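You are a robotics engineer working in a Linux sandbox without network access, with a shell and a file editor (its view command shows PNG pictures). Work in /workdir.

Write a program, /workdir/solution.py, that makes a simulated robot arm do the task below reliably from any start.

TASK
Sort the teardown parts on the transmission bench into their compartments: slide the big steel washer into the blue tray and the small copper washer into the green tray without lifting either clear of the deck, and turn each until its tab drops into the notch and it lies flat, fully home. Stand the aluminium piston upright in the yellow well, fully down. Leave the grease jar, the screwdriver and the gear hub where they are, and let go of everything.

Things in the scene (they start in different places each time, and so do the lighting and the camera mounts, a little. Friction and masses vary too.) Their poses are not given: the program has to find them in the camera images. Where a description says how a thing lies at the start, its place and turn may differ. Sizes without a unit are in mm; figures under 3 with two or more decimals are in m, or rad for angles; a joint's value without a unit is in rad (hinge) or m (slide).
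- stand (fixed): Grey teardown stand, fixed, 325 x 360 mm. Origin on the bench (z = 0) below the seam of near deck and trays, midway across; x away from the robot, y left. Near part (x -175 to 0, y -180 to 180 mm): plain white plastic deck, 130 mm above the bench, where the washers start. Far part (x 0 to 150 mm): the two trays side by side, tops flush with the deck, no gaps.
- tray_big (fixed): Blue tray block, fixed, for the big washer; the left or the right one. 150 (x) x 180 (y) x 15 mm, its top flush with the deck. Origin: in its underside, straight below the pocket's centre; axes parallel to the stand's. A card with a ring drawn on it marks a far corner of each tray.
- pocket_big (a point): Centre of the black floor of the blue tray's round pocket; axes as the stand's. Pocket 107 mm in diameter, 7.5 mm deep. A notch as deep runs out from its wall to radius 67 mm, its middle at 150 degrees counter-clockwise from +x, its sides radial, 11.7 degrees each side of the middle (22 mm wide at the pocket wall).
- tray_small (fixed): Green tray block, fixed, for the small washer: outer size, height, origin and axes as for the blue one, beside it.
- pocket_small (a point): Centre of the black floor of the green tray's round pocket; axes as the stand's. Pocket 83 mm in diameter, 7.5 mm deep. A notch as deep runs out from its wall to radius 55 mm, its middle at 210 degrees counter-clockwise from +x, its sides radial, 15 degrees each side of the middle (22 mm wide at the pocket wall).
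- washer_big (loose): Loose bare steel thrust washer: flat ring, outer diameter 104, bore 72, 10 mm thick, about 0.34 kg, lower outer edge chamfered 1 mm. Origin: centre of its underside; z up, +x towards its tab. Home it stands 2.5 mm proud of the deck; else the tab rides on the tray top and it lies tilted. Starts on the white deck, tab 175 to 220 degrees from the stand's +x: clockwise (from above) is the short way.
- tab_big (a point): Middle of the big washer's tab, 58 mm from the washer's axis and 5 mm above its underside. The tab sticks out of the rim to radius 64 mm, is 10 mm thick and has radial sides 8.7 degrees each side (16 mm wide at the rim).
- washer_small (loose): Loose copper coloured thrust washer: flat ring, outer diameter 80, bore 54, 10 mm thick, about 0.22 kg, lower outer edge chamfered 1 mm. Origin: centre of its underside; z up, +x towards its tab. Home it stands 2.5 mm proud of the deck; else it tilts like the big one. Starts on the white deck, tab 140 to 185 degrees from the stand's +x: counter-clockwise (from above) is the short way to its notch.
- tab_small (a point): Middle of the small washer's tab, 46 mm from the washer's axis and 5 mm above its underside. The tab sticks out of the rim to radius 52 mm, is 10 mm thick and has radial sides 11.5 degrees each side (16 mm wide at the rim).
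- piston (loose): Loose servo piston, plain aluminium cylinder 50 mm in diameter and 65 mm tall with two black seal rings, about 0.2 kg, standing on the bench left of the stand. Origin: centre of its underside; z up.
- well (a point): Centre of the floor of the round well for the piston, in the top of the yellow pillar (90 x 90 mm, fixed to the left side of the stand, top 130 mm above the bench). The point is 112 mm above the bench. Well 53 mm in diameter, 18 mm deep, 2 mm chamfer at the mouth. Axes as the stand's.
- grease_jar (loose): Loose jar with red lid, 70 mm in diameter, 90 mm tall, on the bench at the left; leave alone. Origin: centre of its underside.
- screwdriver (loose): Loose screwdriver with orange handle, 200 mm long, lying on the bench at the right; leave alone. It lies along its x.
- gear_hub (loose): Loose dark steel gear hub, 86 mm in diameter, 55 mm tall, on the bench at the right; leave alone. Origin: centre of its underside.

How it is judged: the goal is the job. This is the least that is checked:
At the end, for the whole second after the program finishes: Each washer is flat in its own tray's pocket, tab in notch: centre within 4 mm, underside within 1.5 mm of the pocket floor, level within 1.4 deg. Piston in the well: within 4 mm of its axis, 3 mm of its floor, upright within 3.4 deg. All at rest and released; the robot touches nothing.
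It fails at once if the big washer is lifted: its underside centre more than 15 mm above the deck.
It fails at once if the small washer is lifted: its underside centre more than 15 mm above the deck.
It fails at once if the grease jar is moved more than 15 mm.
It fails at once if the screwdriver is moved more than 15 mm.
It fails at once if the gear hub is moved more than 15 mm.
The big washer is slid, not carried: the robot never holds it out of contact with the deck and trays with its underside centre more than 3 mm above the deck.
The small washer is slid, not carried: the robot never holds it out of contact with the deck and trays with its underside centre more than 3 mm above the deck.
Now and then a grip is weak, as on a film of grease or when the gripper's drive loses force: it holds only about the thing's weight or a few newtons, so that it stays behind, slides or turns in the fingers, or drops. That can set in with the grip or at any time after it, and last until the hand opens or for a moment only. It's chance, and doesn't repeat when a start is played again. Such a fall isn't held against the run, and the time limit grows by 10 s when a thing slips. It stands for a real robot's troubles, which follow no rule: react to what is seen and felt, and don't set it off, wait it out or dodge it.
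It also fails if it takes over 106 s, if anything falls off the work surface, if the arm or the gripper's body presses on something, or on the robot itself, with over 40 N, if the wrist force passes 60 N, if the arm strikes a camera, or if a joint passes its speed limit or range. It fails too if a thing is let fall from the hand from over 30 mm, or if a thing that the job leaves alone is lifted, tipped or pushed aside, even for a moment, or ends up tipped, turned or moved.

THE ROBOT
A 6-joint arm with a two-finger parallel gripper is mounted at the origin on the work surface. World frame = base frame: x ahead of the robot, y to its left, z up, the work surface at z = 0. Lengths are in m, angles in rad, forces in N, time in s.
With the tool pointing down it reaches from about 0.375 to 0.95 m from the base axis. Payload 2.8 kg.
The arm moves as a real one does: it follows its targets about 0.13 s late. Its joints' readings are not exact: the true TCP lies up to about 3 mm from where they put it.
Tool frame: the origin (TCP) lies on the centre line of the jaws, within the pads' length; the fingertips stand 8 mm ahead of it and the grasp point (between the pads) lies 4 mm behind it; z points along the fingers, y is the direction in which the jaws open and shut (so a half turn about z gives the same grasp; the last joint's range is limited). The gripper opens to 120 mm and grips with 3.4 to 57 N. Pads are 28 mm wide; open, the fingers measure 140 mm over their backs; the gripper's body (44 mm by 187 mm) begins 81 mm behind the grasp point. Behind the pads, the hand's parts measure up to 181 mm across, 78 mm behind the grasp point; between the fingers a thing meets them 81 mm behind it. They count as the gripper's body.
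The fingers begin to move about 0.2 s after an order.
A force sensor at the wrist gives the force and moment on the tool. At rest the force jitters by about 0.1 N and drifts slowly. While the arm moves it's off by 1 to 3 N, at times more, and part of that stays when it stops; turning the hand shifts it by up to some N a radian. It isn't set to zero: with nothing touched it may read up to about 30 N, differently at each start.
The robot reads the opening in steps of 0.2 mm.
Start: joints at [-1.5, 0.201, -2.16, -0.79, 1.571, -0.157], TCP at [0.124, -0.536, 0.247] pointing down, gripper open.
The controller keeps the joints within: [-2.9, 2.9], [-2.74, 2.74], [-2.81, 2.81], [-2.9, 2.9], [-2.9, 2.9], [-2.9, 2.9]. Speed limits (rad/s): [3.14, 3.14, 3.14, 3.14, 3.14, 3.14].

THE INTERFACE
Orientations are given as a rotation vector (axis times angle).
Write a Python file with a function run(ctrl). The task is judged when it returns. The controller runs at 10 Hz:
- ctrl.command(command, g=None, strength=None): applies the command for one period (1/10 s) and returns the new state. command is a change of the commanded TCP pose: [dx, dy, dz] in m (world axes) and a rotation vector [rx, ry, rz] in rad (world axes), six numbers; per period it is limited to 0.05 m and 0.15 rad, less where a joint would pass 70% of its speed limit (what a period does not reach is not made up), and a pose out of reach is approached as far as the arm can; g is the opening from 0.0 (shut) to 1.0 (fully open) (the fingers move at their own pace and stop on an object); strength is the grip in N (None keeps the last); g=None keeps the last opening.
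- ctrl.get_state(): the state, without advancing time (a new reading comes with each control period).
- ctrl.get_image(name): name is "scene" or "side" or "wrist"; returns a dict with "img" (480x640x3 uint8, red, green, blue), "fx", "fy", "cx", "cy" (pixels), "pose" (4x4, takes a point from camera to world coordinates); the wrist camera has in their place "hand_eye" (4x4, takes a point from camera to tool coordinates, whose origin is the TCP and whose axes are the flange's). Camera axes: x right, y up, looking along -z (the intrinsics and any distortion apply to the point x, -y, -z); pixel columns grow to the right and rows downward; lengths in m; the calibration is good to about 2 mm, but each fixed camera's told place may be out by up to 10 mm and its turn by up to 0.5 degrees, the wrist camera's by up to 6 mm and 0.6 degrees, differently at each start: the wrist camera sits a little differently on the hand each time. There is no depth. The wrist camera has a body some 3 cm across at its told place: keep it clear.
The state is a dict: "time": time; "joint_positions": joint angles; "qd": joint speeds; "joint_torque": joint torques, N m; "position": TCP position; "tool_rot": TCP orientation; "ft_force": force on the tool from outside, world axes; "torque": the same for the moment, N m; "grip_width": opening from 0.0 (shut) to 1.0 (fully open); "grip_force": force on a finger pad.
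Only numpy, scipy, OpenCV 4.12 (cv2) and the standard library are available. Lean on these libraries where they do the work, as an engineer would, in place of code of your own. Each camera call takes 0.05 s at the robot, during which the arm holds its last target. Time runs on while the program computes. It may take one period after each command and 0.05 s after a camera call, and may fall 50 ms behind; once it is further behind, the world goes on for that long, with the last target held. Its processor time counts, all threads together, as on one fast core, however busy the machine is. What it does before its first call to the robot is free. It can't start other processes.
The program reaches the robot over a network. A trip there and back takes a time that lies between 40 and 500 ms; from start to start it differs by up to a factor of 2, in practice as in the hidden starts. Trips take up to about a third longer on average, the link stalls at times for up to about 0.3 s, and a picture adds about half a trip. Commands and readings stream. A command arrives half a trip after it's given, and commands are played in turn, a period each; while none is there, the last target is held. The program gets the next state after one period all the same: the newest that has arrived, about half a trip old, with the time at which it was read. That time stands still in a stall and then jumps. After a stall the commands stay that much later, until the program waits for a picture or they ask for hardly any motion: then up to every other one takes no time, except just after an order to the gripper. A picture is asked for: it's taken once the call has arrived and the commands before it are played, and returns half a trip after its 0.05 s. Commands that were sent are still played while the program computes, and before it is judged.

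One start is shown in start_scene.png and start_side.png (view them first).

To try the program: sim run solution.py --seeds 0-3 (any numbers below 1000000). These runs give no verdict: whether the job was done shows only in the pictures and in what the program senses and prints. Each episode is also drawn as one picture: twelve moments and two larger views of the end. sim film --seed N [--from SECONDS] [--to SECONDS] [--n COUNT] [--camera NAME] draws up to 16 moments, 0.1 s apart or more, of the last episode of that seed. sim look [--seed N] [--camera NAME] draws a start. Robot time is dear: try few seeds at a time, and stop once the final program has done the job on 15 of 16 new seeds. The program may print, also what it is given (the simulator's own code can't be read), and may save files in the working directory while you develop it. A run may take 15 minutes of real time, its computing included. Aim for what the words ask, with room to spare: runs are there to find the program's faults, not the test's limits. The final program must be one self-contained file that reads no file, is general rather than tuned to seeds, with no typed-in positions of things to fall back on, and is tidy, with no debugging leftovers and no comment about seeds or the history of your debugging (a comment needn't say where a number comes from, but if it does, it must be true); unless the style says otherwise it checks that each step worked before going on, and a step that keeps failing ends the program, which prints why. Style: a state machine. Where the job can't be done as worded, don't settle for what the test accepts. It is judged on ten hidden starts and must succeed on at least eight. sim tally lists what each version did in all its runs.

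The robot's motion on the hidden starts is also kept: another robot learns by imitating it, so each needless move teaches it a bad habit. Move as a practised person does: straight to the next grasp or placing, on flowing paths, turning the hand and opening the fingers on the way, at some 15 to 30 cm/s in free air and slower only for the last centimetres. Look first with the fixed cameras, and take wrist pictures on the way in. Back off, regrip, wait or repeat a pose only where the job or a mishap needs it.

View /workdir/start_scene.png

View /workdir/start_side.png

```bash
cd /workdir; ls -la; sim --help; sim run --help; sim look --help; sim film --help; nproc; python3 -V
```

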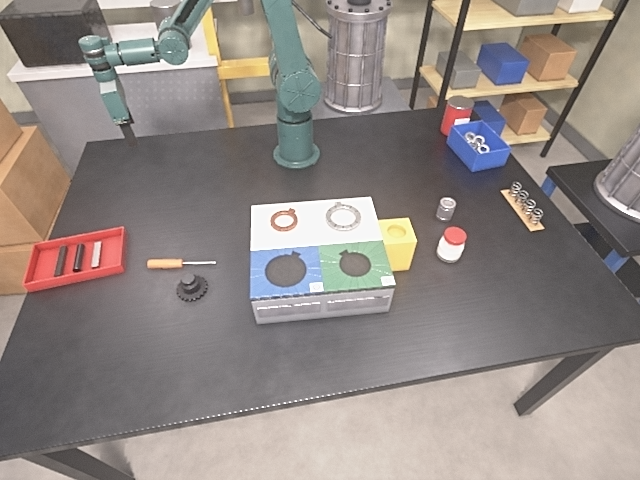

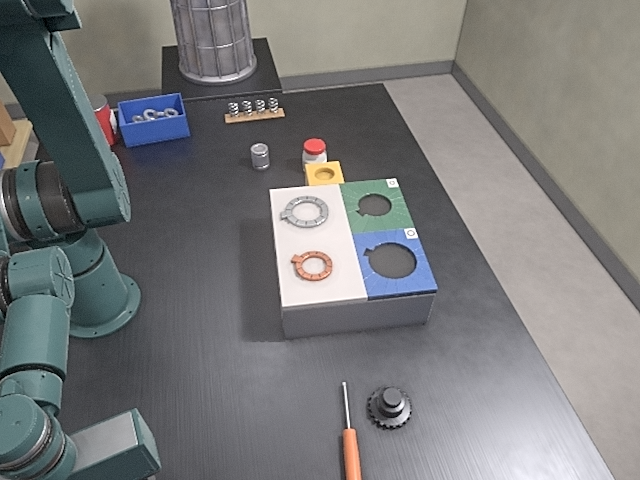

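```text
total 852
drwxr-xr-x  3 agent agent   4096 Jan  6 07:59 .
drwxr-xr-x 23 root  root    4096 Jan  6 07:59 ..
drwxr-xr-x  2 agent agent   4096 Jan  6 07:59 pics
-rw-r--r--  1 agent agent 421802 Jan  1  1970 start_scene.png
-rw-r--r--  1 agent agent 437016 Jan  1  1970 start_side.png
usage: sim [-h] {run,look,film,tally} ...

positional arguments:
  {run,look,film,tally}

options:
  -h, --help            show this help message and exit
usage: sim run [-h] [--seeds SEEDS] [--film] program

positional arguments:
  program

options:
  -h, --help     show this help message and exit
  --seeds SEEDS
  --film
usage: sim look [-h] [--seed SEED] [--camera CAMERA]

options:
  -h, --help       show this help message and exit
  --seed SEED
  --camera CAMERA
usage: sim film [-h] [--seed SEED] [--from START] [--to STOP] [--n N]
                [--camera CAMERA]

options:
  -h, --help       show this help message and exit
  --seed SEED
  --from START
  --to STOP
  --n N
  --camera CAMERA
4
Python 3.13.15
```

```bash
cd /workdir; for s in 0 1 2 3; do sim look --seed $s --camera scene; done; sim look --seed 0 --camera wrist;  sim look --seed 1; ls pics; sim tally; python3 -c "import scipy,numpy,cv2;print(scipy.__version__,numpy.__version__,cv2.__version__)"; pip list 2>/dev/null
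```

```text
picture: /workdir/pics/look_1.png
picture: /workdir/pics/look_2.png
picture: /workdir/pics/look_3.png
picture: /workdir/pics/look_4.png
picture: /workdir/pics/look_5.png
picture: /workdir/pics/look_6.png
look_1.png
look_2.png
look_3.png
look_4.png
look_5.png
look_6.png
no runs yet
1.16.1 2.3.5 4.12.0
```

```bash
cd /workdir; python3 -c "
import cv2,numpy as np
I=[cv2.imread(f'pics/look_{i}.png') for i in range(1,7)]
print([i.shape for i in I])
I=[cv2.resize(i,(640,480)) for i in I]
cv2.imwrite('m.png',np.vstack([np.hstack(I[:3]),np.hstack(I[3:])]))"
```

View /workdir/m.png

```text
[(480, 640, 3), (480, 640, 3), (480, 640, 3), (480, 640, 3), (480, 640, 3), (480, 640, 3)]
```

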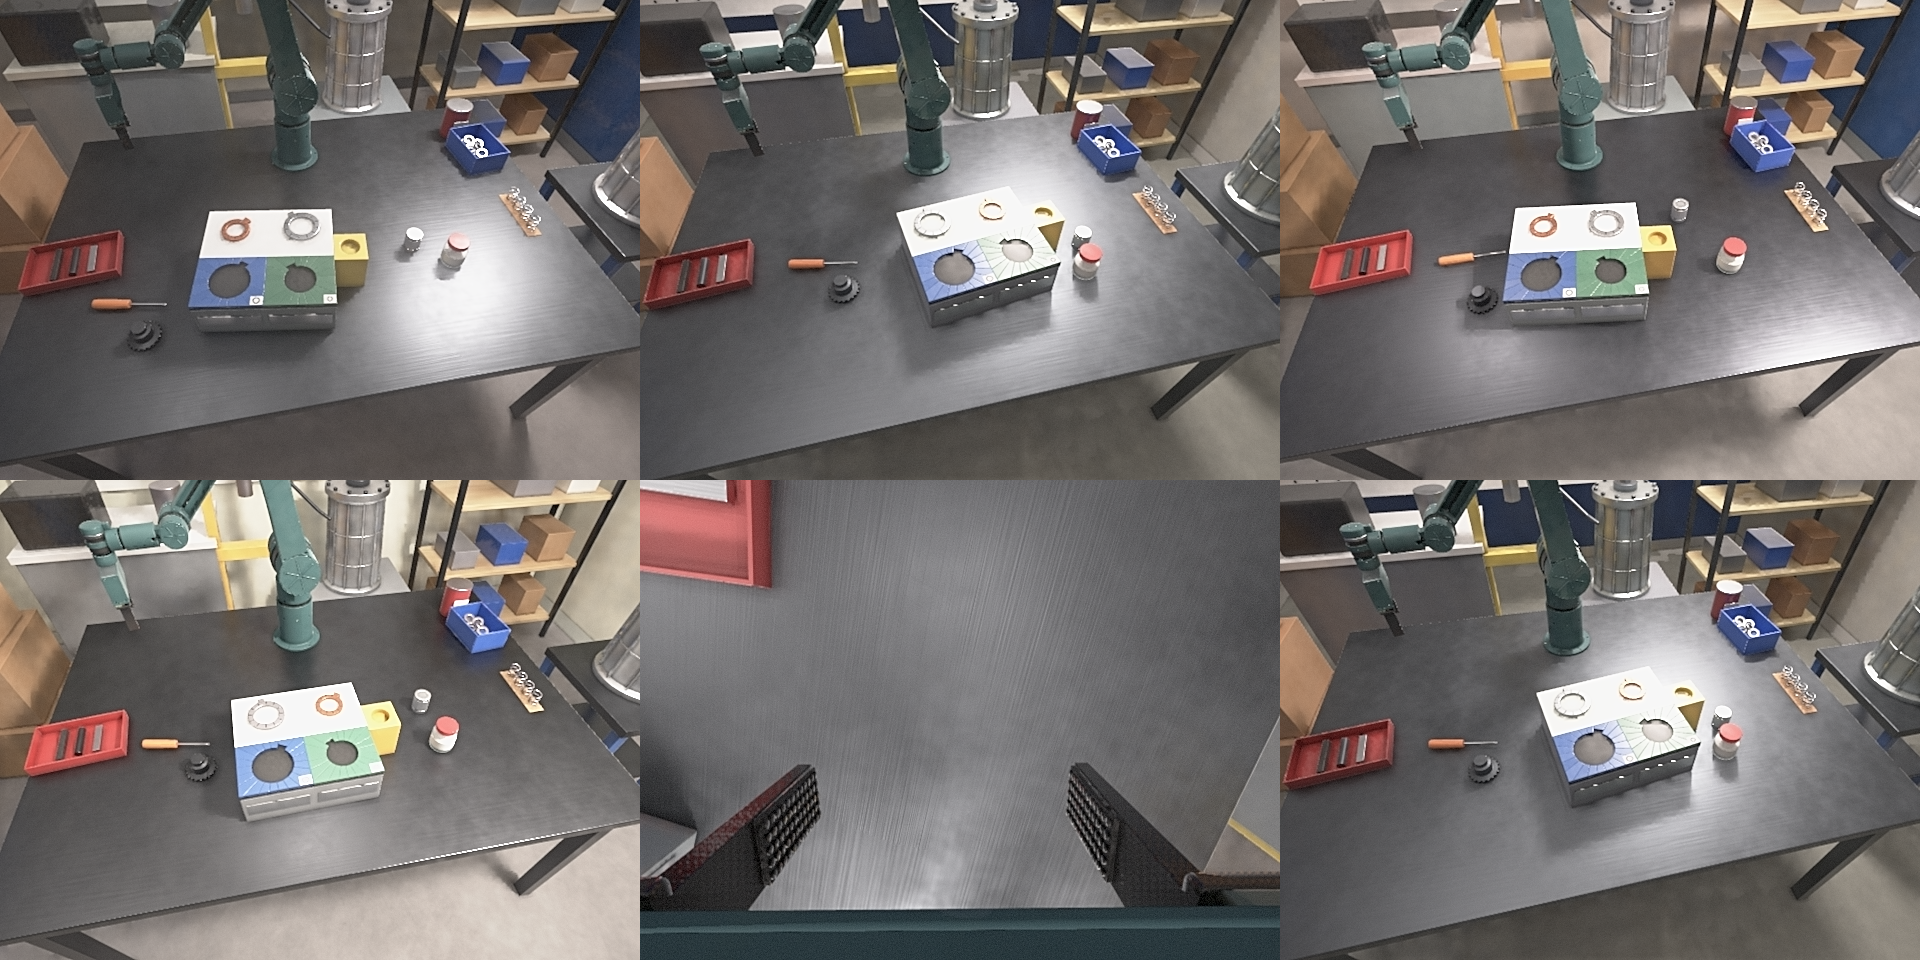

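```bash
cd /workdir; mkdir -p data; cat > probe0.py <<'E'
import numpy as np, pickle, time, os
def run(ctrl):
    s=ctrl.get_state(); print(s)
    d={n:ctrl.get_image(n) for n in ("scene","side","wrist")}
    for n in d: print(n,{k:v for k,v in d[n].items() if k!='img'})
    print(ctrl.get_state()['time'], [a for a in dir(ctrl) if not a.startswith('_')])
    k=len(os.listdir('data'))
    pickle.dump((s,d),open(f'data/p0_{k}.pkl','wb'))
E
sim run probe0.py --seeds 0; ls data
```

```text
seed 0: ran (2.05 s)
  peaks (forces smoothed over 0.04 s; joint_speed as a share of its limit): {'wrist_N': 0.25, 'joint_speed': 0.0}
  printed:
    {'time': 0.0, 'joint_positions': array([-1.50042984,  0.20094903, -2.16694407, -0.78566812,  1.57078657,
           -0.1574265 ]), 'qd': array([-4.74907518e-05,  2.70801850e-04, -1.33578488e-03, -1.67687857e-04,
           -1.15483674e-03,  2.28219922e-04]), 'joint_torque': array([ 4.32643164e-02, -4.12117588e+01,  1.52323378e+01, -3.85059295e+00,
           -2.33551551e-03,  2.07554179e-02]), 'position': array([ 0.12390012, -0.53145499,  0.2424607 ]), 'tool_rot': array([-2.45290687,  1.94932819,  0.01210843]), 'ft_force': array([ 2.61176873,  4.86551605, -8.13989598]), 'torque': array([ 0.16636411, -0.01197411,  0.0472627 ]), 'grip_force': 0.0, 'grip_width': 1.0005662891405729}
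    scene {'fx': 380.44043066789015, 'fy': 380.44043066789015, 'cx': 320.0264557635626, 'cy': 239.1248634010286, 'pose': array([[ 0.17628261, -0.74175429,  0.64708965,  1.23466579],
           [ 0.98431304,  0.12800597, -0.12141795, -0.11911942],
           [ 0.00723095,  0.65834265,  0.75268365,  0.93728741],
           [ 0.        ,  0.        ,  0.        ,  1.        ]])}
    side {'fx': 492.59795571351674, 'fy': 492.59795571351674, 'cx': 322.98952915805614, 'cy': 236.82400570240904, 'pose': array([[ 0.9810872 ,  0.13543761, -0.13829161,  0.37324647],
           [-0.19354969,  0.69576461, -0.69170089, -0.78531533],
           [ 0.00253609,  0.70538518,  0.70881966,  0.90707596],
           [ 0.        ,  0.        ,  0.        ,  1.        ]])}
    wrist {'fx': 358.80356542523657, 'fy': 358.80356542523657, 'cx': 321.2991990521276, 'cy': 243.98049310411278, 'hand_eye': array([[-3.35707200e-04,  9.65143965e-01,  2.61719344e-01,
             7.40435485e-02],
           [ 9.99999239e-01,  6.34755022e-04, -1.05809158e-03,
             1.11358726e-02],
           [-1.18733837e-03,  2.61718789e-01, -9.65143443e-01,
            -1.54398062e-01],
           [ 0.00000000e+00,  0.00000000e+00,  0.00000000e+00,
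             1.00000000e+00]])}
    0.675 ['MotionError', 'command', 'get_image', 'get_state']
1 run
p0_0.pkl
```

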